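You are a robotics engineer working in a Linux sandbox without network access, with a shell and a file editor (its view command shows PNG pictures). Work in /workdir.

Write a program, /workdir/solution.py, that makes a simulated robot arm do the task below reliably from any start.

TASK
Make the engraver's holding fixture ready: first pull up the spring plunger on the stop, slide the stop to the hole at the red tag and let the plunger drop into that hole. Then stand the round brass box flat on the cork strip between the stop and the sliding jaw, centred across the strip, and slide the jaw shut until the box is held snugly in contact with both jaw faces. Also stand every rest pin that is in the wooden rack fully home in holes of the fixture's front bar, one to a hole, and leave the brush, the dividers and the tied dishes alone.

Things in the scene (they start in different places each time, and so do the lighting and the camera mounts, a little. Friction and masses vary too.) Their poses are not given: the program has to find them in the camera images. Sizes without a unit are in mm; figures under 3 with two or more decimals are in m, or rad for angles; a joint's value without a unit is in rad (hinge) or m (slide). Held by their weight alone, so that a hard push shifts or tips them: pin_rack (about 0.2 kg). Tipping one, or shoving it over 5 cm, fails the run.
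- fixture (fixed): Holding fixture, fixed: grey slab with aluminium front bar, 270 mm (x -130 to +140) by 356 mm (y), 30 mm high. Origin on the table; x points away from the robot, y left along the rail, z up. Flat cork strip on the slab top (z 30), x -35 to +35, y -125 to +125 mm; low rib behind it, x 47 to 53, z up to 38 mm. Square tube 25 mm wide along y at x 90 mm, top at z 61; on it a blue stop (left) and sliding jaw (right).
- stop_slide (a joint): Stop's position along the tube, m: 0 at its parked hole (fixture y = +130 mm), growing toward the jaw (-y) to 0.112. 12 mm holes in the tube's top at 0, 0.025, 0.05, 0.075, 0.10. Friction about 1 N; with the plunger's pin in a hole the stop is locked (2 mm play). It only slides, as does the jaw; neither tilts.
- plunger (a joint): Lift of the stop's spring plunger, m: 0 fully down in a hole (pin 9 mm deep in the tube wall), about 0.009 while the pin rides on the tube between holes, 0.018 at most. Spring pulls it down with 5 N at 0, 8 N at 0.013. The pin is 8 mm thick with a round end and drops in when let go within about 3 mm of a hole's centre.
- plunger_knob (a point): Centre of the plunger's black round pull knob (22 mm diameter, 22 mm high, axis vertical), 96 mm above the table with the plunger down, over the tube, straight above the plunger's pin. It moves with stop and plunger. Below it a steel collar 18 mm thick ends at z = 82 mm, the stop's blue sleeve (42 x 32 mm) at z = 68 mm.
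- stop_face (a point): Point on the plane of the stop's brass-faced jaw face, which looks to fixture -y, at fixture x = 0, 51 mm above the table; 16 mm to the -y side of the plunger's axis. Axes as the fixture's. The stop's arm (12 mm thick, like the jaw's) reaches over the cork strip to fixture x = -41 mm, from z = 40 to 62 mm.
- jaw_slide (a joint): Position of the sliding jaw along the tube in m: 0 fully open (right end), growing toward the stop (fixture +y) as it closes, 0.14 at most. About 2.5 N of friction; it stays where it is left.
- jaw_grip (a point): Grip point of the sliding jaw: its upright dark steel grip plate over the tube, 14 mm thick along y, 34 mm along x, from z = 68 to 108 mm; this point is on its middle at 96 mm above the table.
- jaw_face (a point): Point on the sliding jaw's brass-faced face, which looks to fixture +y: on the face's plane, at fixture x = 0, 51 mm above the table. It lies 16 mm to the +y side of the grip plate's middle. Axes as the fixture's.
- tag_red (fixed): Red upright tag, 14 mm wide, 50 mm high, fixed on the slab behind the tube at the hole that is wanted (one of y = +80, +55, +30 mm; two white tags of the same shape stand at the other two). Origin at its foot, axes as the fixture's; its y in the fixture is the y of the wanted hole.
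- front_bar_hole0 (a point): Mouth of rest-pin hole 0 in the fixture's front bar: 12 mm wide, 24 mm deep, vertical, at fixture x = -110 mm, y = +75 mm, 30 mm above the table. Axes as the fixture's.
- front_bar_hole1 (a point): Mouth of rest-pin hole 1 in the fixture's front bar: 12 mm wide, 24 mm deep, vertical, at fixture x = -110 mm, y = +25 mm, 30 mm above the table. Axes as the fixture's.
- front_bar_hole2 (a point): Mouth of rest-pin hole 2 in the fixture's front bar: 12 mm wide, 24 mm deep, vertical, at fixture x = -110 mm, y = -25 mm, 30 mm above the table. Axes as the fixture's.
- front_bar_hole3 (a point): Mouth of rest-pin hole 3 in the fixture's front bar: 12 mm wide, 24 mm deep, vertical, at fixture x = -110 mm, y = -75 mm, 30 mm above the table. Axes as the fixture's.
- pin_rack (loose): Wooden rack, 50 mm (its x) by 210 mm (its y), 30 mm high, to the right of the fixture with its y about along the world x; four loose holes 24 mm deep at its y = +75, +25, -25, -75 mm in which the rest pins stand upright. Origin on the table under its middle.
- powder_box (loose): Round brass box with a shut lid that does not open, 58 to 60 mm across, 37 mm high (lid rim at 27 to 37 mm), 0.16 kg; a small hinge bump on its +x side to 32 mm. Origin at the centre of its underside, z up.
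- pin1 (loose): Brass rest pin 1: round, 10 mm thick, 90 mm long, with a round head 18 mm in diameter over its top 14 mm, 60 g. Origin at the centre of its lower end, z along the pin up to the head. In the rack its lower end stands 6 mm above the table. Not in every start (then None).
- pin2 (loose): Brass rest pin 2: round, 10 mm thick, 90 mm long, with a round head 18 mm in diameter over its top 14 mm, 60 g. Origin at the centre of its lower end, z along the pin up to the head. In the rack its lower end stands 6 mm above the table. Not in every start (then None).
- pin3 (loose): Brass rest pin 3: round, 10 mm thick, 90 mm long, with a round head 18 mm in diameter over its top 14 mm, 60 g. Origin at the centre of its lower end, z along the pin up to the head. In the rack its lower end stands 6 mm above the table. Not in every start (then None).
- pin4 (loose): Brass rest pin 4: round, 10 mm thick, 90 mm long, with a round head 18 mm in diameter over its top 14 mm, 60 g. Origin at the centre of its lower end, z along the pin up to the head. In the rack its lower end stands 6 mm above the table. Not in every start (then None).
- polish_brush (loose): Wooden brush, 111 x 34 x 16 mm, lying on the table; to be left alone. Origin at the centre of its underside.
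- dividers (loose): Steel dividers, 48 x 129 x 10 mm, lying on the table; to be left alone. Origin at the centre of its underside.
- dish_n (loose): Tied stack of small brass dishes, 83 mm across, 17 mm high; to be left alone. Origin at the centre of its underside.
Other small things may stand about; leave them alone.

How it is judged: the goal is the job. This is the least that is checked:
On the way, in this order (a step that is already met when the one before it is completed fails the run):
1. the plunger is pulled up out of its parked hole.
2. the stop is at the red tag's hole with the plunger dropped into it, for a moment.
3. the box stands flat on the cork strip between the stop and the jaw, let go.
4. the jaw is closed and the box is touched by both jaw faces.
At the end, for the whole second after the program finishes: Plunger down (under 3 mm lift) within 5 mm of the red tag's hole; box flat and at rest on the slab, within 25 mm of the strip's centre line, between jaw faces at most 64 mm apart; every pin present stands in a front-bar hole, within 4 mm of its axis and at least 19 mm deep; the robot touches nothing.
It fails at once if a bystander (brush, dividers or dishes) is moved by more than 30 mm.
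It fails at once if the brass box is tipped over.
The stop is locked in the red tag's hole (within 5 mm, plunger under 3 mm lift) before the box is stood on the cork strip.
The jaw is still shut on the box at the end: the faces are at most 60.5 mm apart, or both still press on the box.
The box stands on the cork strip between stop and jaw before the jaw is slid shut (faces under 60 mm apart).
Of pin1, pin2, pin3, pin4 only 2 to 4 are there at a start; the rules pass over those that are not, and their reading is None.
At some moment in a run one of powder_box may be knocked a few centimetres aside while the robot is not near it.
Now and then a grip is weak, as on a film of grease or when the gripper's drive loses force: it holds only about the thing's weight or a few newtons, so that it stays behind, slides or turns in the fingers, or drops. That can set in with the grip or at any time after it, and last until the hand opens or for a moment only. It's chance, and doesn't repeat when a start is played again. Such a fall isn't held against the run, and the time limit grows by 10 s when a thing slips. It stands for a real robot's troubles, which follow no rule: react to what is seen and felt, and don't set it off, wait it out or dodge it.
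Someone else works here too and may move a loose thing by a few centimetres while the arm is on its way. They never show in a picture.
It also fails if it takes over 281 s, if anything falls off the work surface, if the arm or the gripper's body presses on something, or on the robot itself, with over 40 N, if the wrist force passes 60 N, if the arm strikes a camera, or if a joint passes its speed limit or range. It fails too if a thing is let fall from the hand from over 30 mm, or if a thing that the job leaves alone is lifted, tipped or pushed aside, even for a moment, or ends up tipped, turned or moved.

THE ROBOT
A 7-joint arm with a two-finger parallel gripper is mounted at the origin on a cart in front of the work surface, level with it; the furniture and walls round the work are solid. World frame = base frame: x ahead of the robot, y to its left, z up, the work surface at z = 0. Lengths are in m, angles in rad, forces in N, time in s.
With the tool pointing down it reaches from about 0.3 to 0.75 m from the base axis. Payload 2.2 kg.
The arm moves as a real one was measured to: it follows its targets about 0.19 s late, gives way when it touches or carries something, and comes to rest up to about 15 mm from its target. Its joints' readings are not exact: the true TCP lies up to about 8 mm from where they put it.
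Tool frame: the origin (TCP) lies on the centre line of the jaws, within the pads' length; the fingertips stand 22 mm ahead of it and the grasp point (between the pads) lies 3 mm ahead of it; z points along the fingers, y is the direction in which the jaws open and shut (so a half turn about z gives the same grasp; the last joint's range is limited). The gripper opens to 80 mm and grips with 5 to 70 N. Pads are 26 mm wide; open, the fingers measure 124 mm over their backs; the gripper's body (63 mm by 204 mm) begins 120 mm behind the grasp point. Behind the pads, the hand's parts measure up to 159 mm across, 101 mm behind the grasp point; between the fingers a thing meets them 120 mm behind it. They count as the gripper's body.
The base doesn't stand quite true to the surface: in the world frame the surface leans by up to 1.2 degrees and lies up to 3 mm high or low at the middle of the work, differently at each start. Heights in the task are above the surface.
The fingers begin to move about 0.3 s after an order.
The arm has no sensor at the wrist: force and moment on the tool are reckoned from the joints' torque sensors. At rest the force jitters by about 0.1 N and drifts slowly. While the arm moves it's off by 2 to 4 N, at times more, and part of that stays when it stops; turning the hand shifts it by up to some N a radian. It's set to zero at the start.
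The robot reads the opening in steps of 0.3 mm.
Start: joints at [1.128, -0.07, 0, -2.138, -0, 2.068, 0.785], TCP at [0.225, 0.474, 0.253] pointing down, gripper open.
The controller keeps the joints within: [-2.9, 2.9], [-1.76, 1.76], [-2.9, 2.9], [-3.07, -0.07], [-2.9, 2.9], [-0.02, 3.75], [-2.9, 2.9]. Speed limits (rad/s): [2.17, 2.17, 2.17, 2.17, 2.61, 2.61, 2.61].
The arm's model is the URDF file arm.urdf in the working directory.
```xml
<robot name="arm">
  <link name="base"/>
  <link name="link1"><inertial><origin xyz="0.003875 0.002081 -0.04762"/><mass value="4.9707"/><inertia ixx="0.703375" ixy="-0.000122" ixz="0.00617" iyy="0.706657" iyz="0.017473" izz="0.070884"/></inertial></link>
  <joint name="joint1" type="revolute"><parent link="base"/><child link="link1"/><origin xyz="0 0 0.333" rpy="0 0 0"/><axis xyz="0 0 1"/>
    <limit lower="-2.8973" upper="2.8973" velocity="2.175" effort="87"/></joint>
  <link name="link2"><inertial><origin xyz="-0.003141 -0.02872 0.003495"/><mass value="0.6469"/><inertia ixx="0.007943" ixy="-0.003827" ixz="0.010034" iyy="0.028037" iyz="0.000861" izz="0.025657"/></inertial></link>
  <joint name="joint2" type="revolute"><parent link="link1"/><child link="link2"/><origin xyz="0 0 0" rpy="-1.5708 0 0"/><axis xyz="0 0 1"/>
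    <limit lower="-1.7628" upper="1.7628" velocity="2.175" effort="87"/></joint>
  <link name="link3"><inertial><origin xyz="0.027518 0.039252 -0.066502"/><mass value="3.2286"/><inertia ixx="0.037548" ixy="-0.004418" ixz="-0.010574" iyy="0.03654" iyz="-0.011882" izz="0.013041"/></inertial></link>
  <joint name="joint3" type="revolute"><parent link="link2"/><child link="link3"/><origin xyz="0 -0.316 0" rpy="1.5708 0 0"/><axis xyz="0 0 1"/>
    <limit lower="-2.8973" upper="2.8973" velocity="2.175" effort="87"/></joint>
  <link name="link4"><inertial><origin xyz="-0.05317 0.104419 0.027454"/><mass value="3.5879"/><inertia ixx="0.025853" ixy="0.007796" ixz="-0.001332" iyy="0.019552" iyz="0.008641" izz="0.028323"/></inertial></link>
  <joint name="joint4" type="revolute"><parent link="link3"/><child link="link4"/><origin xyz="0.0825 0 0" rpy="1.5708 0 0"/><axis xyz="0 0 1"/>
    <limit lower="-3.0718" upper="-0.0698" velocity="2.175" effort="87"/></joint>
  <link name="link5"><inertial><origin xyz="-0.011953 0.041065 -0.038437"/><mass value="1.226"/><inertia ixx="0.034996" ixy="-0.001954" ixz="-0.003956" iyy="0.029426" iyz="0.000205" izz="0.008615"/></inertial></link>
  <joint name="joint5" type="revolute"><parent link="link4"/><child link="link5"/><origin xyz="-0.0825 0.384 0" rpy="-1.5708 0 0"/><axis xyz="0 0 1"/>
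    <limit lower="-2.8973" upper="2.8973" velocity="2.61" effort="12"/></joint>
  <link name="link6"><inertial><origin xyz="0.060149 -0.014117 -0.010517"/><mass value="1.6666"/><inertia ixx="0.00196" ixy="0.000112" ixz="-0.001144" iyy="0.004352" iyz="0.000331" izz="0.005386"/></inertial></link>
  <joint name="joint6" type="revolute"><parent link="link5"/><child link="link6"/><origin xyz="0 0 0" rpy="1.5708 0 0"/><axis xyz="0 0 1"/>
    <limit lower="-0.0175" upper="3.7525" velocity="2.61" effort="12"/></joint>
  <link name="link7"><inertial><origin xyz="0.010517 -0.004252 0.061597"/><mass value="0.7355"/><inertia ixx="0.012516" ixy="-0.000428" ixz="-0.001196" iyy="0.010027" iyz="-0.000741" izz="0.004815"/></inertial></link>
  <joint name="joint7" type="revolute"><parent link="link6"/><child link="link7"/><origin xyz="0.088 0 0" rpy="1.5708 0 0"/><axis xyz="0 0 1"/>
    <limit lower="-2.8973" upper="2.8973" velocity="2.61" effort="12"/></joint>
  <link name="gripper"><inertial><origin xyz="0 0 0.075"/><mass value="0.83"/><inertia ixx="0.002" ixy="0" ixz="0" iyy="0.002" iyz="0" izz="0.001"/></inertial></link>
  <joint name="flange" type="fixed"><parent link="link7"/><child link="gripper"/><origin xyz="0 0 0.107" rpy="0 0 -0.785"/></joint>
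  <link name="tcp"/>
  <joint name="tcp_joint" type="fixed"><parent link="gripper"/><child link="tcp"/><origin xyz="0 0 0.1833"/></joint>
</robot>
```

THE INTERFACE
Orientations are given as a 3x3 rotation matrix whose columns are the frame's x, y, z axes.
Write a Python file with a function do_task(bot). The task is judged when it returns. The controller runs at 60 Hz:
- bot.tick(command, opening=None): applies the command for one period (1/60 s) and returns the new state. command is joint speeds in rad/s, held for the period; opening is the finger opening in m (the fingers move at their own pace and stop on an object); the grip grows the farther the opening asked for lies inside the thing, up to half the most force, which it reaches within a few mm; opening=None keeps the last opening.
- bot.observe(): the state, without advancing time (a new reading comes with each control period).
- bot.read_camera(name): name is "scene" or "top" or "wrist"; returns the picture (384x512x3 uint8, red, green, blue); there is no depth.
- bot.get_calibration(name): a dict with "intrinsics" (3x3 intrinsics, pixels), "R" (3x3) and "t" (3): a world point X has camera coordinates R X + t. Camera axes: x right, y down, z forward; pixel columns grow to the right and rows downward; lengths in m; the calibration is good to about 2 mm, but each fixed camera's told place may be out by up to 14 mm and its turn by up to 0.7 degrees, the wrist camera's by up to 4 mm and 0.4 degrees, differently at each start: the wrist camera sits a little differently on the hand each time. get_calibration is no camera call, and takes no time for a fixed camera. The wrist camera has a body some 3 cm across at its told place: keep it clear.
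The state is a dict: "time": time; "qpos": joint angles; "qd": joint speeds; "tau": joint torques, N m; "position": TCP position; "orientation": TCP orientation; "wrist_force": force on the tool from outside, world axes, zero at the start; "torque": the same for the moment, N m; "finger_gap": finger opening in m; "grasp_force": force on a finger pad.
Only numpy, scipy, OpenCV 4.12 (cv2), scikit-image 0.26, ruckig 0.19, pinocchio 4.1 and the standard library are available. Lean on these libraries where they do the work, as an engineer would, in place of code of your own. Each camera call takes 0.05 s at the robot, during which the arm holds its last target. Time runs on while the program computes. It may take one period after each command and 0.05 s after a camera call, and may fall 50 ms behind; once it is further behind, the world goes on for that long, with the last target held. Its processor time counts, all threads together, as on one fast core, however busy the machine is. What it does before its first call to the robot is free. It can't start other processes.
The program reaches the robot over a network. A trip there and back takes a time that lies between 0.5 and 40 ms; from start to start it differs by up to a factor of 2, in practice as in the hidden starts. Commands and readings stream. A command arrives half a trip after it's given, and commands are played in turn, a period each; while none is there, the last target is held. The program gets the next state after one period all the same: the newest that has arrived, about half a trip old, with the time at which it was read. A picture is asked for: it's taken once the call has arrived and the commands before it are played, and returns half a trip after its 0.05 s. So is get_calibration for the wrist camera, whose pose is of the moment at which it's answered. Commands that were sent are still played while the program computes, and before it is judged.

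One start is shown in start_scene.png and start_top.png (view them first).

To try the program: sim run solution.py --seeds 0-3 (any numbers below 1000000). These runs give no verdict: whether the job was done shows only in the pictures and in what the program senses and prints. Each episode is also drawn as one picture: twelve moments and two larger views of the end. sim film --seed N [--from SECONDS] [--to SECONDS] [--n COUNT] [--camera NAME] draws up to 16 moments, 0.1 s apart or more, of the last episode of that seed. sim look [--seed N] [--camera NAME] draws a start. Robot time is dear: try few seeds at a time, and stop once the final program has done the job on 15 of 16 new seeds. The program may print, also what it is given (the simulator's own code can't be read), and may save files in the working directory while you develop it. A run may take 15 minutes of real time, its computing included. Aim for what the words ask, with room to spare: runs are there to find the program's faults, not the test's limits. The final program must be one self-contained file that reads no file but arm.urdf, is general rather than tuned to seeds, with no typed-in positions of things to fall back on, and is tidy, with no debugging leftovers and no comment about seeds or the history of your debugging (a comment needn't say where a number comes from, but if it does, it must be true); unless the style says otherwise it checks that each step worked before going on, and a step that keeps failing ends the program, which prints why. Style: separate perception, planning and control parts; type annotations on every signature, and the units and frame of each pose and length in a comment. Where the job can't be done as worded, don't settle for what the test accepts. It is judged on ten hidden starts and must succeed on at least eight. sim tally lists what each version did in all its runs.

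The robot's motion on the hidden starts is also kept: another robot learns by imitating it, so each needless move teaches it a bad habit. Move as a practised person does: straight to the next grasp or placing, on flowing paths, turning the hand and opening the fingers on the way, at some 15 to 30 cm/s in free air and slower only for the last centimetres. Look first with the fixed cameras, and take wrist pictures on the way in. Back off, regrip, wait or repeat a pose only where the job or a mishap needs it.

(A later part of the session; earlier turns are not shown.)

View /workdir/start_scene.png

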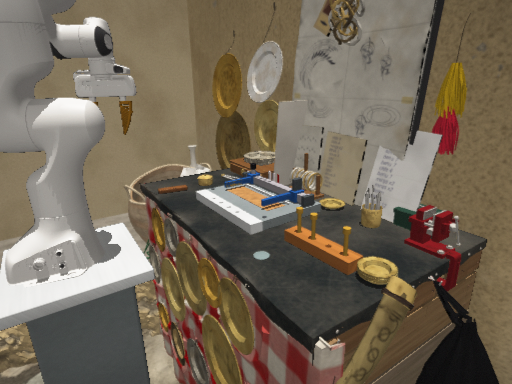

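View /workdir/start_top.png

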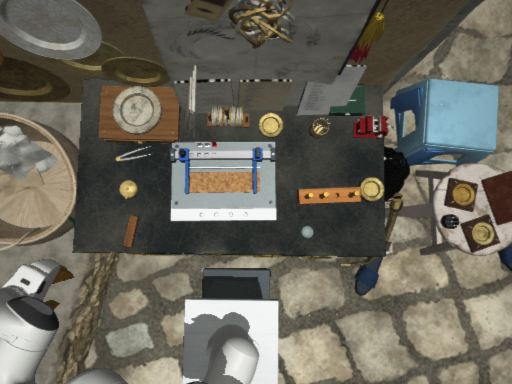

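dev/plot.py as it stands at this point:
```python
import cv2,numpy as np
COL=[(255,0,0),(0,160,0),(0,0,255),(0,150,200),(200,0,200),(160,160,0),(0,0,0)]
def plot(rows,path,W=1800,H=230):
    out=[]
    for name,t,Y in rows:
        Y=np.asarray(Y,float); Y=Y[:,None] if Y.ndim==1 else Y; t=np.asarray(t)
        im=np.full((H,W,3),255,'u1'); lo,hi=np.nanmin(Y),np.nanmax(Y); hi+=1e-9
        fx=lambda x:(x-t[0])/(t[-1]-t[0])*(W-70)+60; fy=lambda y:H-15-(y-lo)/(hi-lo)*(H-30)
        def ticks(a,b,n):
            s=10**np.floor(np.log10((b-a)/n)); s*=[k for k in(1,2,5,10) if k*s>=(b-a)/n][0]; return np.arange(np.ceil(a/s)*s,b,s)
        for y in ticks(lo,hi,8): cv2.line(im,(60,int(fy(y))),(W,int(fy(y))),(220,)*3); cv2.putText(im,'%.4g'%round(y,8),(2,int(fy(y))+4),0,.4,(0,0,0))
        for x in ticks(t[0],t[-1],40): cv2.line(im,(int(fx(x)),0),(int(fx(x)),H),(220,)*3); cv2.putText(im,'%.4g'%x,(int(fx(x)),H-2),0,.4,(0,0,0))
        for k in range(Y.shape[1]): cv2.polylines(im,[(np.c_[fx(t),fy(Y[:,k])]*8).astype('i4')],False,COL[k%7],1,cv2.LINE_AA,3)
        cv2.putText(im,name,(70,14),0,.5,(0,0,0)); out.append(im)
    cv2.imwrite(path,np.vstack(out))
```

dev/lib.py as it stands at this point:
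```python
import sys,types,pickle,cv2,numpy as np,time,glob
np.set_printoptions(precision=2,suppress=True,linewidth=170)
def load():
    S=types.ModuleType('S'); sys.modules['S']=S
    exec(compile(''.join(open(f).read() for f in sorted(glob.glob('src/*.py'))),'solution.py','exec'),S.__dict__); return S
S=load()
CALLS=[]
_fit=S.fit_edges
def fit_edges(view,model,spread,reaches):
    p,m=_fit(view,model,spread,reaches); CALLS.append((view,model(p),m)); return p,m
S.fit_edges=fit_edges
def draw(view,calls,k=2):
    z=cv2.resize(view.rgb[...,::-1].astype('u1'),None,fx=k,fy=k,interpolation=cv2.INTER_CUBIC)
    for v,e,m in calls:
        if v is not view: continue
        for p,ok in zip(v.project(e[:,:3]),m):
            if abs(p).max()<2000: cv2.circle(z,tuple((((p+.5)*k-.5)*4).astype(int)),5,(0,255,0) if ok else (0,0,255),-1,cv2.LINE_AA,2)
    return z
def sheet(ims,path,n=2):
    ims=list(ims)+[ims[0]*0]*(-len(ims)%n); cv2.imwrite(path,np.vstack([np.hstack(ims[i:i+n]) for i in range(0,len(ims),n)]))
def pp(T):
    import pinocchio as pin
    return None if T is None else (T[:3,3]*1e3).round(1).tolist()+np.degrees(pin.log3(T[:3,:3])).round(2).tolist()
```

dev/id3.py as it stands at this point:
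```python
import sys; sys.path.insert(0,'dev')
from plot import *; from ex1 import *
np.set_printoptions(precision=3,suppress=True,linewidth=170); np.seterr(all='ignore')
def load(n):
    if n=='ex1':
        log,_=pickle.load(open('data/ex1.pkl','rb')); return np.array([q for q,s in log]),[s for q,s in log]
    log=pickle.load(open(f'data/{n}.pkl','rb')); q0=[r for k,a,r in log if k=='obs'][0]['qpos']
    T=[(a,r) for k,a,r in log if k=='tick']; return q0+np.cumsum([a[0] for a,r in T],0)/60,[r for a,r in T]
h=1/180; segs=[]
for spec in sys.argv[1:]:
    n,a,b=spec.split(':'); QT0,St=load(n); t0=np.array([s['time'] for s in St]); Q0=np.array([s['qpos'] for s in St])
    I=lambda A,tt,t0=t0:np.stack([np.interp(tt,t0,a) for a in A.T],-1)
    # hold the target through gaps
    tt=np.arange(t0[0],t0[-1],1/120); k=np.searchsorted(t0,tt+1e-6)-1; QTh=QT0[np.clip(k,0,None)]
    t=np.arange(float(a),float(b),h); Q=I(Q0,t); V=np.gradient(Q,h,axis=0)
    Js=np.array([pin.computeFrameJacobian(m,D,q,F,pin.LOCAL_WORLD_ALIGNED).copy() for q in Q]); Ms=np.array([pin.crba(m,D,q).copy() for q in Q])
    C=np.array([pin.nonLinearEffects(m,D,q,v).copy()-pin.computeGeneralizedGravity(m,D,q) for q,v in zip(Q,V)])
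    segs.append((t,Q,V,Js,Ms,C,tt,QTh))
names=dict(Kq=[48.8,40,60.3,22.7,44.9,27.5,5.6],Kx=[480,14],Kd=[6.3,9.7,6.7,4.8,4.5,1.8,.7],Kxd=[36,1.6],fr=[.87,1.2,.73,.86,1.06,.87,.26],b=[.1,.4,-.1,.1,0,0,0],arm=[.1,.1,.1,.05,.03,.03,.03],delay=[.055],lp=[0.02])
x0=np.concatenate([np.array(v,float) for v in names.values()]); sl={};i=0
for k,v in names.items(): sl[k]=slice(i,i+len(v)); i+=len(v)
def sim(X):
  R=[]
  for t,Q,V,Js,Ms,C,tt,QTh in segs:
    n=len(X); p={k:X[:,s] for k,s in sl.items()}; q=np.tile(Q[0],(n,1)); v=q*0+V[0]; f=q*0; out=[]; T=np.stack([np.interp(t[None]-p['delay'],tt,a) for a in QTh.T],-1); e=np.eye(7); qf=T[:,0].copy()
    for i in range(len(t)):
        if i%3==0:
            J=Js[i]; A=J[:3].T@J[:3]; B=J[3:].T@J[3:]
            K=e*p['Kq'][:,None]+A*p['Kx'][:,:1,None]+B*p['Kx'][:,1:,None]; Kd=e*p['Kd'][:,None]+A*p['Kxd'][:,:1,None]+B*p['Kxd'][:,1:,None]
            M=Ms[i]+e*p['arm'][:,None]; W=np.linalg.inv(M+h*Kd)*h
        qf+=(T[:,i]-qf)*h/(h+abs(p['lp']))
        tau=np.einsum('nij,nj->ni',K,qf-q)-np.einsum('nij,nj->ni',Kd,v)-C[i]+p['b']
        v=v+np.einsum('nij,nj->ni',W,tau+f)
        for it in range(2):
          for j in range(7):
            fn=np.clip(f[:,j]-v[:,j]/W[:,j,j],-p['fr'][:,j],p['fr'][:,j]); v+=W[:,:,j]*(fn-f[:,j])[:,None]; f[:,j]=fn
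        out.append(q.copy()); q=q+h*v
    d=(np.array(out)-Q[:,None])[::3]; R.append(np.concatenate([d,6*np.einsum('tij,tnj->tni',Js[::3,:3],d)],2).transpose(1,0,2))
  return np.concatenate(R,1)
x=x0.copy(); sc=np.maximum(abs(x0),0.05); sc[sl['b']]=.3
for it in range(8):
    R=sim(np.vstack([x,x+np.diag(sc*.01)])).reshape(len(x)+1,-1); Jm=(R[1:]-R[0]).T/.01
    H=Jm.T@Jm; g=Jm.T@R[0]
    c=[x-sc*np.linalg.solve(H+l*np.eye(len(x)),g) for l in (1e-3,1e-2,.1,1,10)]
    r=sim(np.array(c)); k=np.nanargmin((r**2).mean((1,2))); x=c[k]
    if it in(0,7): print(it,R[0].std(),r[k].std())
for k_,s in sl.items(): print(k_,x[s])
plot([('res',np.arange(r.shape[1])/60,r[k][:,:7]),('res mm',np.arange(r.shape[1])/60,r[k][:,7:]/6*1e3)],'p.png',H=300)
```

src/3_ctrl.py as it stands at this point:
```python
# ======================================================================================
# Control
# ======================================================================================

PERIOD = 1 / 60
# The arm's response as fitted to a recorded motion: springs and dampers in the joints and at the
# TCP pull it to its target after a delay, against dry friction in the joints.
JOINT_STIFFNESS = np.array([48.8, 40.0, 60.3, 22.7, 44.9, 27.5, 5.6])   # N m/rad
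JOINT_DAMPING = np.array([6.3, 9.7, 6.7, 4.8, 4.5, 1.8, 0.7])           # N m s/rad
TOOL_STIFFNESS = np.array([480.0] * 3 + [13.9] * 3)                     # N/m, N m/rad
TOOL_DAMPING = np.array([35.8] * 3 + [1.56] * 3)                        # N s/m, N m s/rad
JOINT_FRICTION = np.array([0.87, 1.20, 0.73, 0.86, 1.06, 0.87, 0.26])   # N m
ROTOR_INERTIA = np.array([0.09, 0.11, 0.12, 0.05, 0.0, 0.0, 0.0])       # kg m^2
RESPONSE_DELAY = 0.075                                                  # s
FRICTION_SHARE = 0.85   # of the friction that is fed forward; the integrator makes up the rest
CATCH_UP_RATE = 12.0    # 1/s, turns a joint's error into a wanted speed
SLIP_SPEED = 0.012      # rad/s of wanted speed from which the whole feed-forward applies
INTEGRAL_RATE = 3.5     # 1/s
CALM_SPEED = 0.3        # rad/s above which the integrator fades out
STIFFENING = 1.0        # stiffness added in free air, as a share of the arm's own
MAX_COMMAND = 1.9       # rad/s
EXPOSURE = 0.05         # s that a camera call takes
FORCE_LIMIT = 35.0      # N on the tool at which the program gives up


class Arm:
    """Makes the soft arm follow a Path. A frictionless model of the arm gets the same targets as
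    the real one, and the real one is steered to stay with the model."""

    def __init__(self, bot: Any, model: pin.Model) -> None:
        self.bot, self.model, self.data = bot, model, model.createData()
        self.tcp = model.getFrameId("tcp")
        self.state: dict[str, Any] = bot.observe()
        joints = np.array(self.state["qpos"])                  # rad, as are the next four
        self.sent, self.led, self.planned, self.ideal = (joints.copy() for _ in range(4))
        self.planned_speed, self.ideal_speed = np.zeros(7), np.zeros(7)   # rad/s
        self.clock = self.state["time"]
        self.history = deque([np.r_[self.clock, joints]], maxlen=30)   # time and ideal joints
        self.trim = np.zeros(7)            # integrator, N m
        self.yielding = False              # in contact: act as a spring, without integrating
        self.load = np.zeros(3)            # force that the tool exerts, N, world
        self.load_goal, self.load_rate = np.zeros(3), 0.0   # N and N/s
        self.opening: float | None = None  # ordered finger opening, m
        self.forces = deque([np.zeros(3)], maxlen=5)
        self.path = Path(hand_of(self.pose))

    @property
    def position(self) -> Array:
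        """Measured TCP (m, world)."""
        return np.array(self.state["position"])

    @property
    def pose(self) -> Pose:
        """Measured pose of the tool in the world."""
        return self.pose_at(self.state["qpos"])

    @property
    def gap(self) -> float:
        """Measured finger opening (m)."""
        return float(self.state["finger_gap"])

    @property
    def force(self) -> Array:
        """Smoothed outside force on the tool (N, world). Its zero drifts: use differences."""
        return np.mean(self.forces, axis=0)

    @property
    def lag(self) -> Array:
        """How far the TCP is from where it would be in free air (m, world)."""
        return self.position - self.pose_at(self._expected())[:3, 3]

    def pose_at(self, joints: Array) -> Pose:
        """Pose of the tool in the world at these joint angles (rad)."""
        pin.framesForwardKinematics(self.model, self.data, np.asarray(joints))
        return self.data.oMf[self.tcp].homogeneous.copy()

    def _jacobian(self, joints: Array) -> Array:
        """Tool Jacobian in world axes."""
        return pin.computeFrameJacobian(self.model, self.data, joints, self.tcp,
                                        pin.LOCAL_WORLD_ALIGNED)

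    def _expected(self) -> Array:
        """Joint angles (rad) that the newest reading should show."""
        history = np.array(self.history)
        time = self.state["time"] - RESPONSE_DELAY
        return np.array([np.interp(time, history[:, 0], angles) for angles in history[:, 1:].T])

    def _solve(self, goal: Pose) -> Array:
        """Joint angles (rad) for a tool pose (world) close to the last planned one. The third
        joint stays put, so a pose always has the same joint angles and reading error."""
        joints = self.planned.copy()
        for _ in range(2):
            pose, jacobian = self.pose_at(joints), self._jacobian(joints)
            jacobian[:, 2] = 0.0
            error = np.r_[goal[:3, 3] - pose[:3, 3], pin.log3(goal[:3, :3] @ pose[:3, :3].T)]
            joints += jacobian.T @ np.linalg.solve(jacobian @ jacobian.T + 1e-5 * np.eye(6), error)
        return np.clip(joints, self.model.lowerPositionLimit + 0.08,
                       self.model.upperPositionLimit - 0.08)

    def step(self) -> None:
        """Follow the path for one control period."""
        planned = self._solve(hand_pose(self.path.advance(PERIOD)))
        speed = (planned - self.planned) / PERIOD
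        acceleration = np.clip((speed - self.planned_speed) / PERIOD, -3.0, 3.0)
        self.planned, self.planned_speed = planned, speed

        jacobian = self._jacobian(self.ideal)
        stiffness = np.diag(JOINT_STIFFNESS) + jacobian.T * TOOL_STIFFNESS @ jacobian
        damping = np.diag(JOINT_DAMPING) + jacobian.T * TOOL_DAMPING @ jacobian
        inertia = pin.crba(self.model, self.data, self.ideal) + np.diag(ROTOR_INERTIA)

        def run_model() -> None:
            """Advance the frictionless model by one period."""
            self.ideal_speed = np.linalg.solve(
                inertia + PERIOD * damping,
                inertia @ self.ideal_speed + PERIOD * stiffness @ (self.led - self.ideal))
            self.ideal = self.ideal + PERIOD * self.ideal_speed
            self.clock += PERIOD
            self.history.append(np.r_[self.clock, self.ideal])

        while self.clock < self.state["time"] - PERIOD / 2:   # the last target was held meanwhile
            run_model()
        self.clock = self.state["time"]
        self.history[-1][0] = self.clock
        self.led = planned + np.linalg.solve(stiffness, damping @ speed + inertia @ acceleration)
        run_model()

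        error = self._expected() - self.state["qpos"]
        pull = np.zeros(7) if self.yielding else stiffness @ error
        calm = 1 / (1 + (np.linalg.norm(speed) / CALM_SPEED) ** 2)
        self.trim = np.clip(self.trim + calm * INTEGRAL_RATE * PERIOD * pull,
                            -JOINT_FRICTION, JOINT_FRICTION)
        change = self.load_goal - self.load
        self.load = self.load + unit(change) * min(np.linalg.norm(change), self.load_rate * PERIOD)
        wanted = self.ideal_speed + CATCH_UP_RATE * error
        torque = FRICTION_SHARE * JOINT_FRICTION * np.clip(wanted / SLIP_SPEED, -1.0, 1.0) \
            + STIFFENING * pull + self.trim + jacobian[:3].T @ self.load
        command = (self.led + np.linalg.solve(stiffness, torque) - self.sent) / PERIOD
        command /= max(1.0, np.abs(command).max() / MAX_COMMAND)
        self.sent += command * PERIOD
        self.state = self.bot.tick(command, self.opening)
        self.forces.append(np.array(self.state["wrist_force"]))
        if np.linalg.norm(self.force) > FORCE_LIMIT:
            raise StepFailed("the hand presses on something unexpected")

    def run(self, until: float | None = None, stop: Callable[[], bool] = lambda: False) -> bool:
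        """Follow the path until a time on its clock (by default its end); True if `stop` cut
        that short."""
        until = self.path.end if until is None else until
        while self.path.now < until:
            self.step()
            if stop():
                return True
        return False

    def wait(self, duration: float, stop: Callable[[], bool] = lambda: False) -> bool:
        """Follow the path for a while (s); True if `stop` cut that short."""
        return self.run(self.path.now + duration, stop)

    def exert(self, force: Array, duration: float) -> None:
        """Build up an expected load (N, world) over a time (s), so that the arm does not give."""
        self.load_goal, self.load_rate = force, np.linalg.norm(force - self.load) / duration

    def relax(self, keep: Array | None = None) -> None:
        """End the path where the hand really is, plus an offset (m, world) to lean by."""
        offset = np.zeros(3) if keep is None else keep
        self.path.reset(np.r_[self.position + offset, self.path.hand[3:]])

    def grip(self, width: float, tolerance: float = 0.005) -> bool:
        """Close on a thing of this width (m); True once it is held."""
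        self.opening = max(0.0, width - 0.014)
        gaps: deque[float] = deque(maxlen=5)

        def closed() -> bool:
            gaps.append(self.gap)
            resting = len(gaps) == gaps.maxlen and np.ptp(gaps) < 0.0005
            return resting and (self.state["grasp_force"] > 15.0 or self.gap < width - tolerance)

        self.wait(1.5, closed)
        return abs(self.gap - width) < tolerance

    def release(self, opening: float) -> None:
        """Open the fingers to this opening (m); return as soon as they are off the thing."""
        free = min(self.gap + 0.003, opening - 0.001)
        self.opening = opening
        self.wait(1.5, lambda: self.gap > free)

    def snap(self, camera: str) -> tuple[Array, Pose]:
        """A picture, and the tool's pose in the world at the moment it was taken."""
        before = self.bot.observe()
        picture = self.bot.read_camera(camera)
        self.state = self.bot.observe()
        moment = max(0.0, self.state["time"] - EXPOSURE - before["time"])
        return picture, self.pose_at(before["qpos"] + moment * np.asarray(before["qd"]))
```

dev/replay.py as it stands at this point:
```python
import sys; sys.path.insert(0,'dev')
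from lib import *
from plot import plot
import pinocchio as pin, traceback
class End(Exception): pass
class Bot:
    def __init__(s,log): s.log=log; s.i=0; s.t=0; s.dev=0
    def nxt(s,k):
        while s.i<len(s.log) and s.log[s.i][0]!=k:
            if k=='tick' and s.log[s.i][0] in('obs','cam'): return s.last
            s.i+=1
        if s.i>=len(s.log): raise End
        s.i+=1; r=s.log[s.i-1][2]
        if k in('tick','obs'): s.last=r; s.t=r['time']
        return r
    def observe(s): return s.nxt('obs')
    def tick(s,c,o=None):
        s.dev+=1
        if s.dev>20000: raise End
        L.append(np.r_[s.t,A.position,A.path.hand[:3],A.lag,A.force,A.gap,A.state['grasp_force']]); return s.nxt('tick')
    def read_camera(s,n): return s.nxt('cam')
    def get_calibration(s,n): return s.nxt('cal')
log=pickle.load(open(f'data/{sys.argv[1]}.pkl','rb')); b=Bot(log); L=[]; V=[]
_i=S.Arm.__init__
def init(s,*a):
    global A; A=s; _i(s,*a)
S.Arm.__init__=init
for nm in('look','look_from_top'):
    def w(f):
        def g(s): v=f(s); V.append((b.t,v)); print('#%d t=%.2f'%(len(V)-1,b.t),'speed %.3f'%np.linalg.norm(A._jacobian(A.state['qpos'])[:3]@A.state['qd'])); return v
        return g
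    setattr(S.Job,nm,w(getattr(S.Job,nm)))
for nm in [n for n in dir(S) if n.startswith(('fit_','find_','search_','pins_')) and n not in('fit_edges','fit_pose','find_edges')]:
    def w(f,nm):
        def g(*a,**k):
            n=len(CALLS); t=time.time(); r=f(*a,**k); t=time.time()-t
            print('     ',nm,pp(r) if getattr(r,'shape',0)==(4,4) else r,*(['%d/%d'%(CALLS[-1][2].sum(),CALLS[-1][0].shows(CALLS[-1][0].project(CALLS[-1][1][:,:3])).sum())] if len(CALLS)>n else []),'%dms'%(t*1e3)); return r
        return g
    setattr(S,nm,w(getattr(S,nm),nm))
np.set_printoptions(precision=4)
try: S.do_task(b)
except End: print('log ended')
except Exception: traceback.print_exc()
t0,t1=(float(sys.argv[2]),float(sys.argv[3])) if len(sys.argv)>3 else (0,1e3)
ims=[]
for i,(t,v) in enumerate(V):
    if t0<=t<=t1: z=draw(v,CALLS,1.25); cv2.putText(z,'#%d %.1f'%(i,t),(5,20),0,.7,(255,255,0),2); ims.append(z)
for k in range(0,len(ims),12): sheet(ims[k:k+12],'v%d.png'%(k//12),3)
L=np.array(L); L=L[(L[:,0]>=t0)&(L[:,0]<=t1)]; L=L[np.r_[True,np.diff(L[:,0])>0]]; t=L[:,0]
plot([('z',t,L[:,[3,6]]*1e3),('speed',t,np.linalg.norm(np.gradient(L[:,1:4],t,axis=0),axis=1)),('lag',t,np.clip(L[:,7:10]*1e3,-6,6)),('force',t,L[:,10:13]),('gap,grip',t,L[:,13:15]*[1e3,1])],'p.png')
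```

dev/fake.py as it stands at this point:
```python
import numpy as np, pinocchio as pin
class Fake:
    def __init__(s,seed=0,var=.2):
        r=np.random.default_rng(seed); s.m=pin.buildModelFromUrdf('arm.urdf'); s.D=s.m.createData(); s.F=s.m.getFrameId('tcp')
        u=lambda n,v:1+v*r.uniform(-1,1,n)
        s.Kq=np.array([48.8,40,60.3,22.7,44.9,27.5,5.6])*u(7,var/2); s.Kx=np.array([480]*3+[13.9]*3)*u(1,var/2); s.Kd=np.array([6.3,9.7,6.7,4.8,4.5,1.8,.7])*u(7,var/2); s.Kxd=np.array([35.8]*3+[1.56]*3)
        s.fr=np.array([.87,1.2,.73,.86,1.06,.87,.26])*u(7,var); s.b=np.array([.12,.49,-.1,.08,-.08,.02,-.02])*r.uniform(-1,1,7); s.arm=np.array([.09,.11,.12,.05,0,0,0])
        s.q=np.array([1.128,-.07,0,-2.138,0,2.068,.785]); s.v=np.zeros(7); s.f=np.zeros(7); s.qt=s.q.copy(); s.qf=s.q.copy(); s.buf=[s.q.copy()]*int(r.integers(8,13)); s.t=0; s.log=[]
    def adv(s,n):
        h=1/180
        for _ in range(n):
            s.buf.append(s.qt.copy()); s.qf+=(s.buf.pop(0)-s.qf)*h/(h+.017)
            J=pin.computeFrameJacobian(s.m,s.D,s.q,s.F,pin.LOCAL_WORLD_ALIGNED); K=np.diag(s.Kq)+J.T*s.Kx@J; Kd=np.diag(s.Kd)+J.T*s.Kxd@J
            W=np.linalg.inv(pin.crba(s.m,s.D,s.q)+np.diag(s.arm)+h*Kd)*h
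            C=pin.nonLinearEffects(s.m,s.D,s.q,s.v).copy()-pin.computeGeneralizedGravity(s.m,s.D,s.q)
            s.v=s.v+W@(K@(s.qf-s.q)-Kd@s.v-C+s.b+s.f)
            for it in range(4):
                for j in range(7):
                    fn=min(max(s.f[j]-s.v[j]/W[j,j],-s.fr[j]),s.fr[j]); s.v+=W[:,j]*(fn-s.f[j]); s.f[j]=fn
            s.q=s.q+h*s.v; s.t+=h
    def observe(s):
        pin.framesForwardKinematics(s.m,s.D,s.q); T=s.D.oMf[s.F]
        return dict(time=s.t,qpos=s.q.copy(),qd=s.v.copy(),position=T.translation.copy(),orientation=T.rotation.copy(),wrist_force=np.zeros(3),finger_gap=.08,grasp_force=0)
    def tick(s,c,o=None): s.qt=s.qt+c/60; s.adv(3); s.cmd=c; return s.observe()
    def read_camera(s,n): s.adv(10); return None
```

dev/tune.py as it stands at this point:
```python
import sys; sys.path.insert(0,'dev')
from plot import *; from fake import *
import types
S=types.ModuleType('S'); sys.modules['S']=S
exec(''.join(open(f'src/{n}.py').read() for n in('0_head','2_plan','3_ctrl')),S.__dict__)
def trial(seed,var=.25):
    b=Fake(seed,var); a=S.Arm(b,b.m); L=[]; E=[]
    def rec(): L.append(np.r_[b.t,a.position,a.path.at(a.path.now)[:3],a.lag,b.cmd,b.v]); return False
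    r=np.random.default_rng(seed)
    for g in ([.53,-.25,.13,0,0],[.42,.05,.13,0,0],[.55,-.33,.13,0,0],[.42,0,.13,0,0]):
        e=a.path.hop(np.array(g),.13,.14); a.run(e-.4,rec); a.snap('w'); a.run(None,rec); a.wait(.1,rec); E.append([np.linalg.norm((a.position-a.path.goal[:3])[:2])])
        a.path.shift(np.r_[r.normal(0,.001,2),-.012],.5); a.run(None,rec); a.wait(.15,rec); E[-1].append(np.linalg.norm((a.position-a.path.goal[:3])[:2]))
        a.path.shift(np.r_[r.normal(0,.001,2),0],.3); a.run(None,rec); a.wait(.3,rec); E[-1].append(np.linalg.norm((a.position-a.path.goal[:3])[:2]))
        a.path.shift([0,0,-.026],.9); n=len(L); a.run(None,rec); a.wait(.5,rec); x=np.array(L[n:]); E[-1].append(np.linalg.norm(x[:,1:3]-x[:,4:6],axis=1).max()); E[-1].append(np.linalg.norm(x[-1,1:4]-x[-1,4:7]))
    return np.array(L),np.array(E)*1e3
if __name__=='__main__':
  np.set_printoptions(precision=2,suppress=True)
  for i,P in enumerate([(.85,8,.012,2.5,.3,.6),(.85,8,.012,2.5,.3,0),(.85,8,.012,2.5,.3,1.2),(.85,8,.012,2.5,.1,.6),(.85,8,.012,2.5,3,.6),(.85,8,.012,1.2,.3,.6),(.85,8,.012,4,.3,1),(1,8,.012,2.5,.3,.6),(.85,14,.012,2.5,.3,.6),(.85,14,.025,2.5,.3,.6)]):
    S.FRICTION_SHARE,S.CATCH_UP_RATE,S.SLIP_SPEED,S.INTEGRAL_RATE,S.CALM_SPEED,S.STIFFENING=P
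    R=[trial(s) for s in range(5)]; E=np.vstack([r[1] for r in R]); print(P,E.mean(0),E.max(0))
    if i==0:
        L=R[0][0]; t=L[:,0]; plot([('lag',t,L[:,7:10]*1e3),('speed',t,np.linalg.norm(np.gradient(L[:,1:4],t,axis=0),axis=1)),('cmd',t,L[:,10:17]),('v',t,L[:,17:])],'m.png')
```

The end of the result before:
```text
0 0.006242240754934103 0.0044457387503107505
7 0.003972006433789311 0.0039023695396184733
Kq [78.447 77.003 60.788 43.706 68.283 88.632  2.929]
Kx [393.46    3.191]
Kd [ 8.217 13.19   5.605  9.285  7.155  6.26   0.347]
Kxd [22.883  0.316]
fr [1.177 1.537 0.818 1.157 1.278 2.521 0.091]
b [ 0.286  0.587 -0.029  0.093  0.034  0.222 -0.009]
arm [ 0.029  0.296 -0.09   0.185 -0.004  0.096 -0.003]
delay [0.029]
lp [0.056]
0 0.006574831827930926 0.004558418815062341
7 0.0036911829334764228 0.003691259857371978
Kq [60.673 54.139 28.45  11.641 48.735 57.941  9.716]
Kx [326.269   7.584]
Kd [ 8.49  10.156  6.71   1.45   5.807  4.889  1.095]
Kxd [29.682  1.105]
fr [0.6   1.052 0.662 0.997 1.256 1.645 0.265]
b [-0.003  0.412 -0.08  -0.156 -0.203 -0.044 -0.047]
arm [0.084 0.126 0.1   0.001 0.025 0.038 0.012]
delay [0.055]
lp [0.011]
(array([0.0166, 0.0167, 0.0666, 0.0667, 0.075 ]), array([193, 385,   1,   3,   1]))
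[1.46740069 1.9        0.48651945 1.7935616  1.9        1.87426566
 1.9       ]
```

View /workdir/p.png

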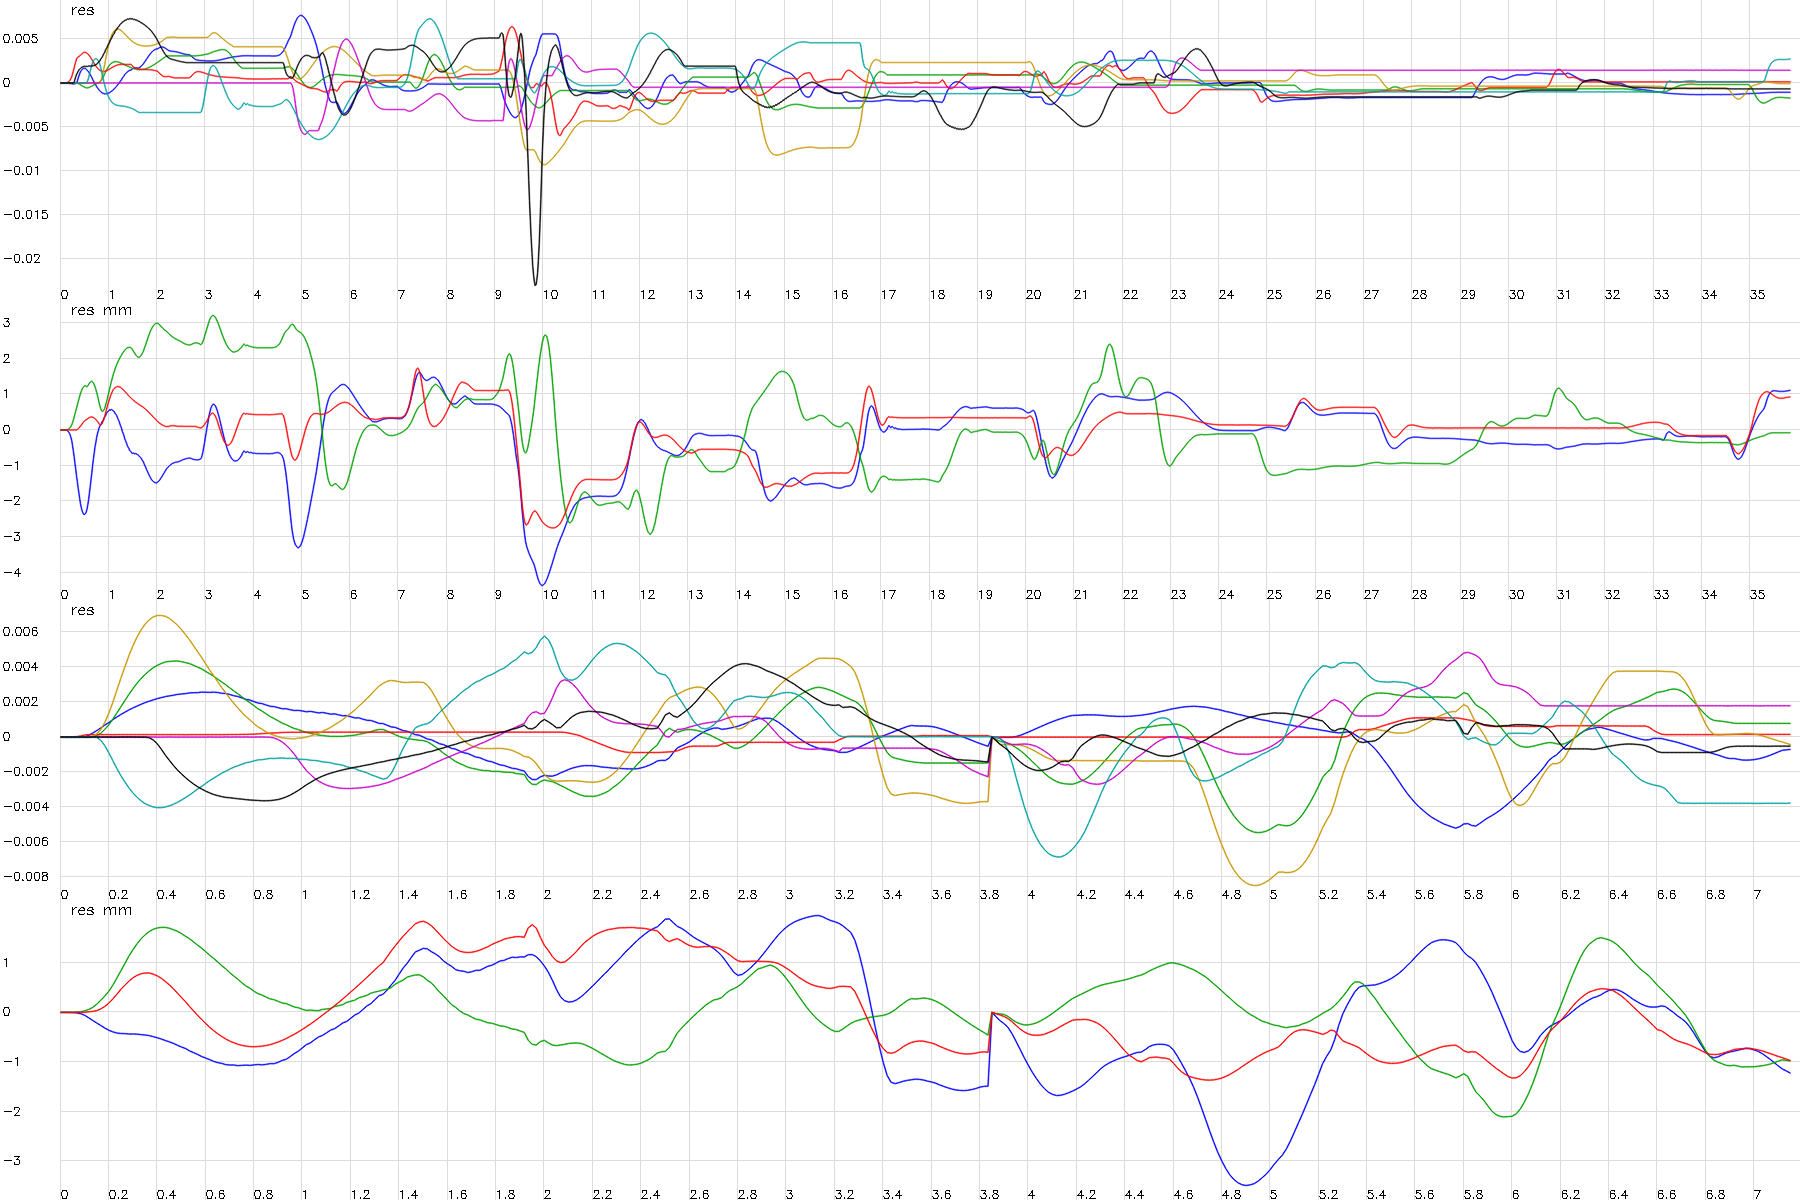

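```bash
cd /workdir; sed -i "s/Js=np.array(\[pin.computeFrameJacobian(m,D,q,F,/Js=np.array([pin.computeFrameJacobian(m,D,q,m.getFrameId('gripper'),/" dev/id3.py;  python dev/id3.py r21586443:0.15:4 r21586443:6.6:9.9; python dev/id3.py ex1:0.15:36 r21586443:0.15:4 r21586443:6.6:9.9 r21586443:0.15:4 r21586443:6.6:9.9
```

View /workdir/p.png

```text
0 0.0027004026055728117 0.0015288933597339379
7 0.001244959118038383 0.001240348797347405
Kq [52.406 32.174 46.414 25.007 39.476 24.843  7.124]
Kx [412.042  14.514]
Kd [7.114 7.481 6.748 5.635 4.834 1.969 0.839]
Kxd [40.219  1.964]
fr [0.747 1.137 0.745 0.762 0.897 0.797 0.295]
b [-0.07   0.327 -0.248  0.048 -0.113 -0.015 -0.043]
arm [0.092 0.104 0.101 0.053 0.029 0.028 0.024]
delay [0.055]
lp [0.003]
0 0.0024160919979021593 0.002045211501685061
7 0.0020096063714371876 0.0019931196372694783
Kq [46.483 36.219 53.71  24.237 38.764 26.502  6.92 ]
Kx [434.838  12.73 ]
Kd [6.246 8.781 6.33  5.414 4.497 2.067 0.899]
Kxd [39.926  1.66 ]
fr [0.828 1.158 0.645 0.804 0.905 0.825 0.268]
b [ 0.064  0.404 -0.127  0.101 -0.078  0.02  -0.025]
arm [0.105 0.165 0.109 0.067 0.016 0.035 0.022]
delay [0.05]
lp [0.012]
```

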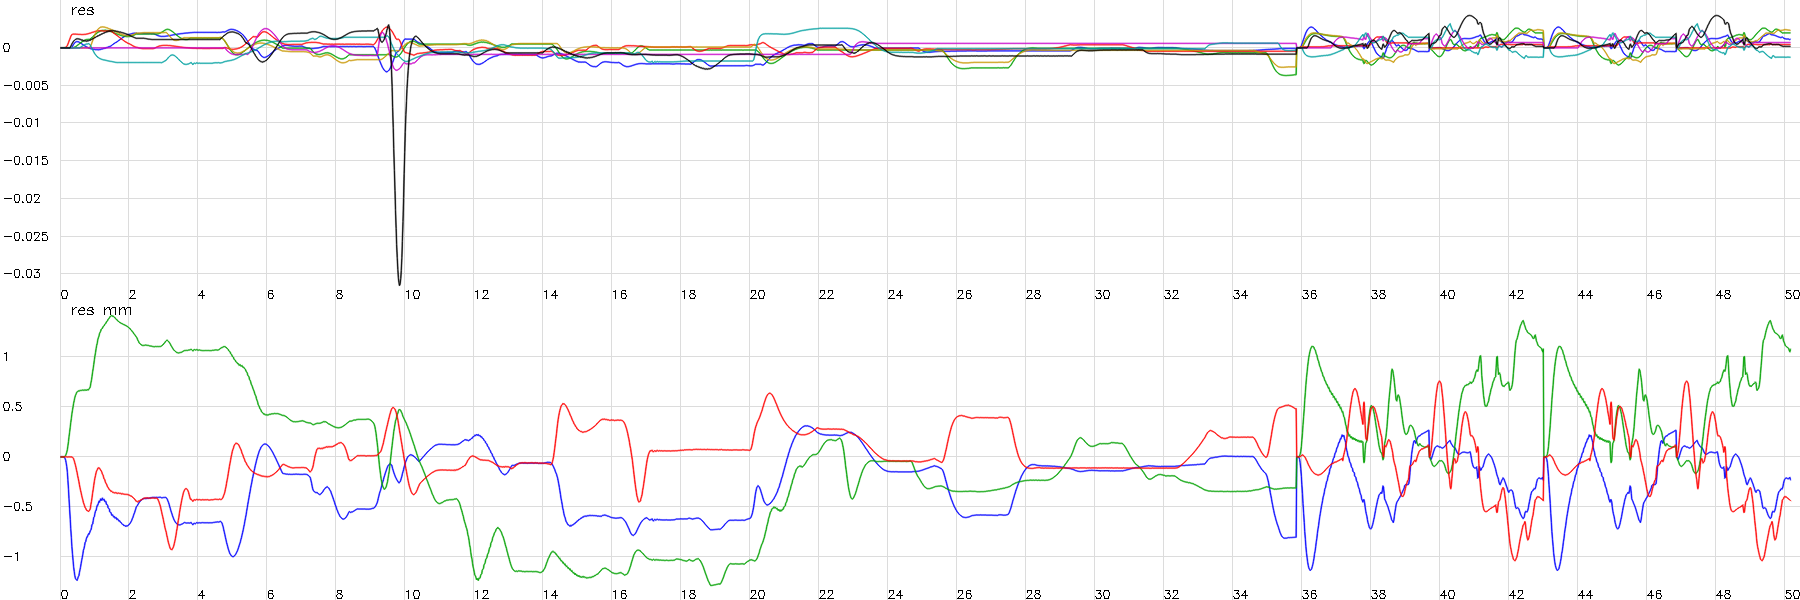

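```bash
cd /workdir; python - <<'E'
import re
def sub(f,a,b):
    s=open(f).read(); assert a in s,(f,a); open(f,'w').write(s.replace(a,b))
C='src/3_ctrl.py'; s=open(C).read()
a=s.index("# The arm's response"); b=s.index("FRICTION_SHARE =")
s=s[:a]+'''# The arm's response as fitted to recorded motions: springs and dampers in the joints and at the
# flange pull it to its target after a delay, against dry friction in the joints.
JOINT_STIFFNESS = np.array([46.5, 36.2, 53.7, 24.2, 38.8, 26.5, 6.9])   # N m/rad
JOINT_DAMPING = np.array([6.2, 8.8, 6.3, 5.4, 4.5, 2.1, 0.9])           # N m s/rad
FLANGE_STIFFNESS = np.array([435.0] * 3 + [12.7] * 3)                   # N/m, N m/rad
FLANGE_DAMPING = np.array([40.0] * 3 + [1.66] * 3)                      # N s/m, N m s/rad
JOINT_FRICTION = np.array([0.83, 1.16, 0.65, 0.80, 0.90, 0.83, 0.27])   # N m
ROTOR_INERTIA = np.array([0.10, 0.16, 0.11, 0.07, 0.02, 0.03, 0.02])    # kg m^2
RESPONSE_DELAY = 0.062                                                  # s
'''+s[b:]
s=s.replace("TOOL_STIFF","FLANGE_STIFF").replace("TOOL_DAMP","FLANGE_DAMP")
s=s.replace('self.tcp = model.getFrameId("tcp")','self.tcp, self.flange = model.getFrameId("tcp"), model.getFrameId("gripper")')
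s=s.replace('''    def _jacobian(self, joints: Array) -> Array:
        """Tool Jacobian in world axes."""
        return pin.computeFrameJacobian(self.model, self.data, joints, self.tcp,''','''    def _jacobian(self, joints: Array, frame: int) -> Array:
        """A frame's Jacobian in world axes at these joint angles (rad)."""
        return pin.computeFrameJacobian(self.model, self.data, joints, frame,''')
s=s.replace("self._jacobian(joints)","self._jacobian(joints, self.tcp)").replace("self._jacobian(self.ideal)","self._jacobian(self.ideal, self.flange)")
s=s.replace("+ jacobian[:3].T @ self.load","+ self._jacobian(self.ideal, self.tcp)[:3].T @ self.load")
open(C,'w').write(s)
sub('dev/replay.py',"A._jacobian(A.state['qpos'])","A._jacobian(A.state['qpos'],A.tcp)")
F='dev/fake.py'
sub(F,"[48.8,40,60.3,22.7,44.9,27.5,5.6]","[46.5,36.2,53.7,24.2,38.8,26.5,6.9]"); sub(F,"[480]*3+[13.9]*3","[435]*3+[12.7]*3"); sub(F,"[6.3,9.7,6.7,4.8,4.5,1.8,.7]","[6.2,8.8,6.3,5.4,4.5,2.1,.9]"); sub(F,"[35.8]*3+[1.56]*3","[40]*3+[1.66]*3")
sub(F,"[.87,1.2,.73,.86,1.06,.87,.26]","[.83,1.16,.65,.8,.9,.83,.27]"); sub(F,"[.09,.11,.12,.05,0,0,0]","[.1,.16,.11,.07,.02,.03,.02]"); sub(F,"J=pin.computeFrameJacobian(s.m,s.D,s.q,s.F,","J=pin.computeFrameJacobian(s.m,s.D,s.q,s.m.getFrameId('gripper'),"); sub(F,"r.integers(8,13)","r.integers(10,14)"); sub(F,"h+.017","h+.012")
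open('dev/tune.py','w').write('''import sys; sys.path.insert(0,'dev')
from plot import *; from fake import *
from lib import S
from multiprocessing import Pool
def trial(z):
    seed,P=z; S.FRICTION_SHARE,S.CATCH_UP_RATE,S.SLIP_SPEED,S.INTEGRAL_RATE,S.CALM_SPEED,S.STIFFENING,S.RESPONSE_DELAY=P
    b=Fake(seed,.2); a=S.Arm(b,b.m); L=[]; E=[]; tip=lambda T:S.apply(T,(0,0,.085))
    def rec(): L.append(np.r_[b.t,tip(a.pose),tip(S.hand_pose(a.path.hand)),a.lag,b.cmd,b.v]); return False
    err=lambda n=2:np.linalg.norm((L[-1][1:4]-tip(S.hand_pose(a.path.goal)))[:n]); r=np.random.default_rng(seed)
    for g in ([.53,-.25,.135,0,0,0],[.42,.05,.135,0,0,0],[.55,-.33,.135,0,0,0],[.42,0,.135,0,0,0]):
        a.path.shift(S.UP*(.135-a.path.goal[2])); a.wait(.45,rec); a.path.travel(np.array(g)); a.run(a.path.end-.4,rec); a.snap('w'); a.path.shift(np.r_[r.normal(0,.0015,2),0],.4)
        a.path.shift(np.r_[-.004,0,-.014],.55,a.path.end-.3); a.run(a.path.end-.1,rec); a.snap('w'); a.path.shift(np.r_[r.normal(0,.0005,2),0],.25); a.run(None,rec); E.append([err()])
        a.path.shift(np.r_[-.002,0,-.007],.5); a.run(None,rec); E[-1].append(err()); 
        a.path.shift([0,0,-.026],.9); n=len(L); a.run(None,rec); a.wait(.3,rec); x=np.array(L[n:]); E[-1].append(np.linalg.norm(x[:,1:3]-x[:,4:6],axis=1).max()); E[-1].append(err(3))
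    L=np.array(L); return L,np.array(E)*1e3,np.abs(np.diff(L[:,7:10],axis=0)).sum()*1e3,np.abs(np.diff(L[:,10:17],axis=0)).mean()
if __name__=='__main__':
  with Pool(4) as pool:
   for i,P in enumerate(eval(sys.argv[1])):
    R=pool.map(trial,[(s,P) for s in range(8)]); E=np.vstack([r[1] for r in R]); print(P,E.mean(0),E.max(0),'wiggle %.0f cmd %.3f'%(np.mean([r[2] for r in R]),np.mean([r[3] for r in R])))
    if i==0:
        L=R[0][0]; t=L[:,0]; plot([('lag',t,L[:,7:10]*1e3),('speed',t,np.linalg.norm(np.gradient(L[:,1:4],t,axis=0),axis=1)),('cmd',t,L[:,10:17]),('v',t,L[:,17:])],'p.png')
''')
E
python dev/tune.py "[(.85,8,.012,2,.3,.3,.062),(.85,12,.012,3.5,.3,1,.062),(.85,8,.012,2,.3,0,.062),(.85,8,.012,2,.3,.6,.062),(.85,8,.012,1,.3,.3,.062),(.85,8,.012,3.5,.3,.3,.062),(.7,8,.012,2,.3,.3,.062),(.95,8,.012,2,.3,.3,.062),(.85,4,.012,2,.3,.3,.062),(.85,14,.012,2,.3,.3,.062),(.85,8,.024,2,.3,.3,.062),(.85,8,.006,2,.3,.3,.062),(.85,8,.012,2,.3,.3,.075),(.85,8,.012,2,.3,.3,.05),(.85,8,.012,2,.1,.3,.062)]"
```

```text
(0.85, 8, 0.012, 2, 0.3, 0.3, 0.062) [0.76 0.43 0.61 0.8 ] [1.64 0.73 1.33 1.63] wiggle 196 cmd 0.020
(0.85, 12, 0.012, 3.5, 0.3, 1, 0.062) [0.62 0.56 0.95 0.56] [1.34 1.05 1.44 1.6 ] wiggle 224 cmd 0.024
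(0.85, 8, 0.012, 2, 0.3, 0, 0.062) [0.85 0.41 0.55 0.9 ] [1.72 0.83 1.39 1.77] wiggle 215 cmd 0.020
(0.85, 8, 0.012, 2, 0.3, 0.6, 0.062) [0.68 0.47 0.72 0.71] [1.44 0.91 1.22 1.46] wiggle 194 cmd 0.021
(0.85, 8, 0.012, 1, 0.3, 0.3, 0.062) [0.81 0.54 0.7  0.63] [1.5  1.   1.13 1.24] wiggle 192 cmd 0.020
(0.85, 8, 0.012, 3.5, 0.3, 0.3, 0.062) [0.79 0.47 0.66 0.96] [1.94 1.03 1.36 2.  ] wiggle 206 cmd 0.021
(0.7, 8, 0.012, 2, 0.3, 0.3, 0.062) [0.89 0.42 0.53 0.81] [1.98 0.94 0.92 1.16] wiggle 209 cmd 0.016
(0.95, 8, 0.012, 2, 0.3, 0.3, 0.062) [0.81 0.49 0.87 0.74] [1.9  0.93 1.88 1.14] wiggle 200 cmd 0.024
(0.85, 4, 0.012, 2, 0.3, 0.3, 0.062) [0.83 0.51 0.64 0.82] [1.82 0.97 1.07 1.52] wiggle 193 cmd 0.021
(0.85, 14, 0.012, 2, 0.3, 0.3, 0.062) [0.66 0.41 0.67 0.73] [1.69 0.78 1.56 1.38] wiggle 205 cmd 0.022
(0.85, 8, 0.024, 2, 0.3, 0.3, 0.062) [0.84 0.48 0.72 0.7 ] [1.94 1.   1.03 0.89] wiggle 210 cmd 0.015
(0.85, 8, 0.006, 2, 0.3, 0.3, 0.062) [0.69 0.38 0.59 0.78] [1.5  0.76 1.33 1.13] wiggle 192 cmd 0.026
(0.85, 8, 0.012, 2, 0.3, 0.3, 0.075) [0.69 0.43 0.53 0.46] [1.37 0.73 0.88 0.58] wiggle 144 cmd 0.019
(0.85, 8, 0.012, 2, 0.3, 0.3, 0.05) [0.86 0.45 0.69 1.11] [1.84 0.84 1.52 2.01] wiggle 261 cmd 0.021
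(0.85, 8, 0.012, 2, 0.1, 0.3, 0.062) [0.9  0.5  0.64 0.65] [1.63 0.82 1.05 1.23] wiggle 190 cmd 0.020
```

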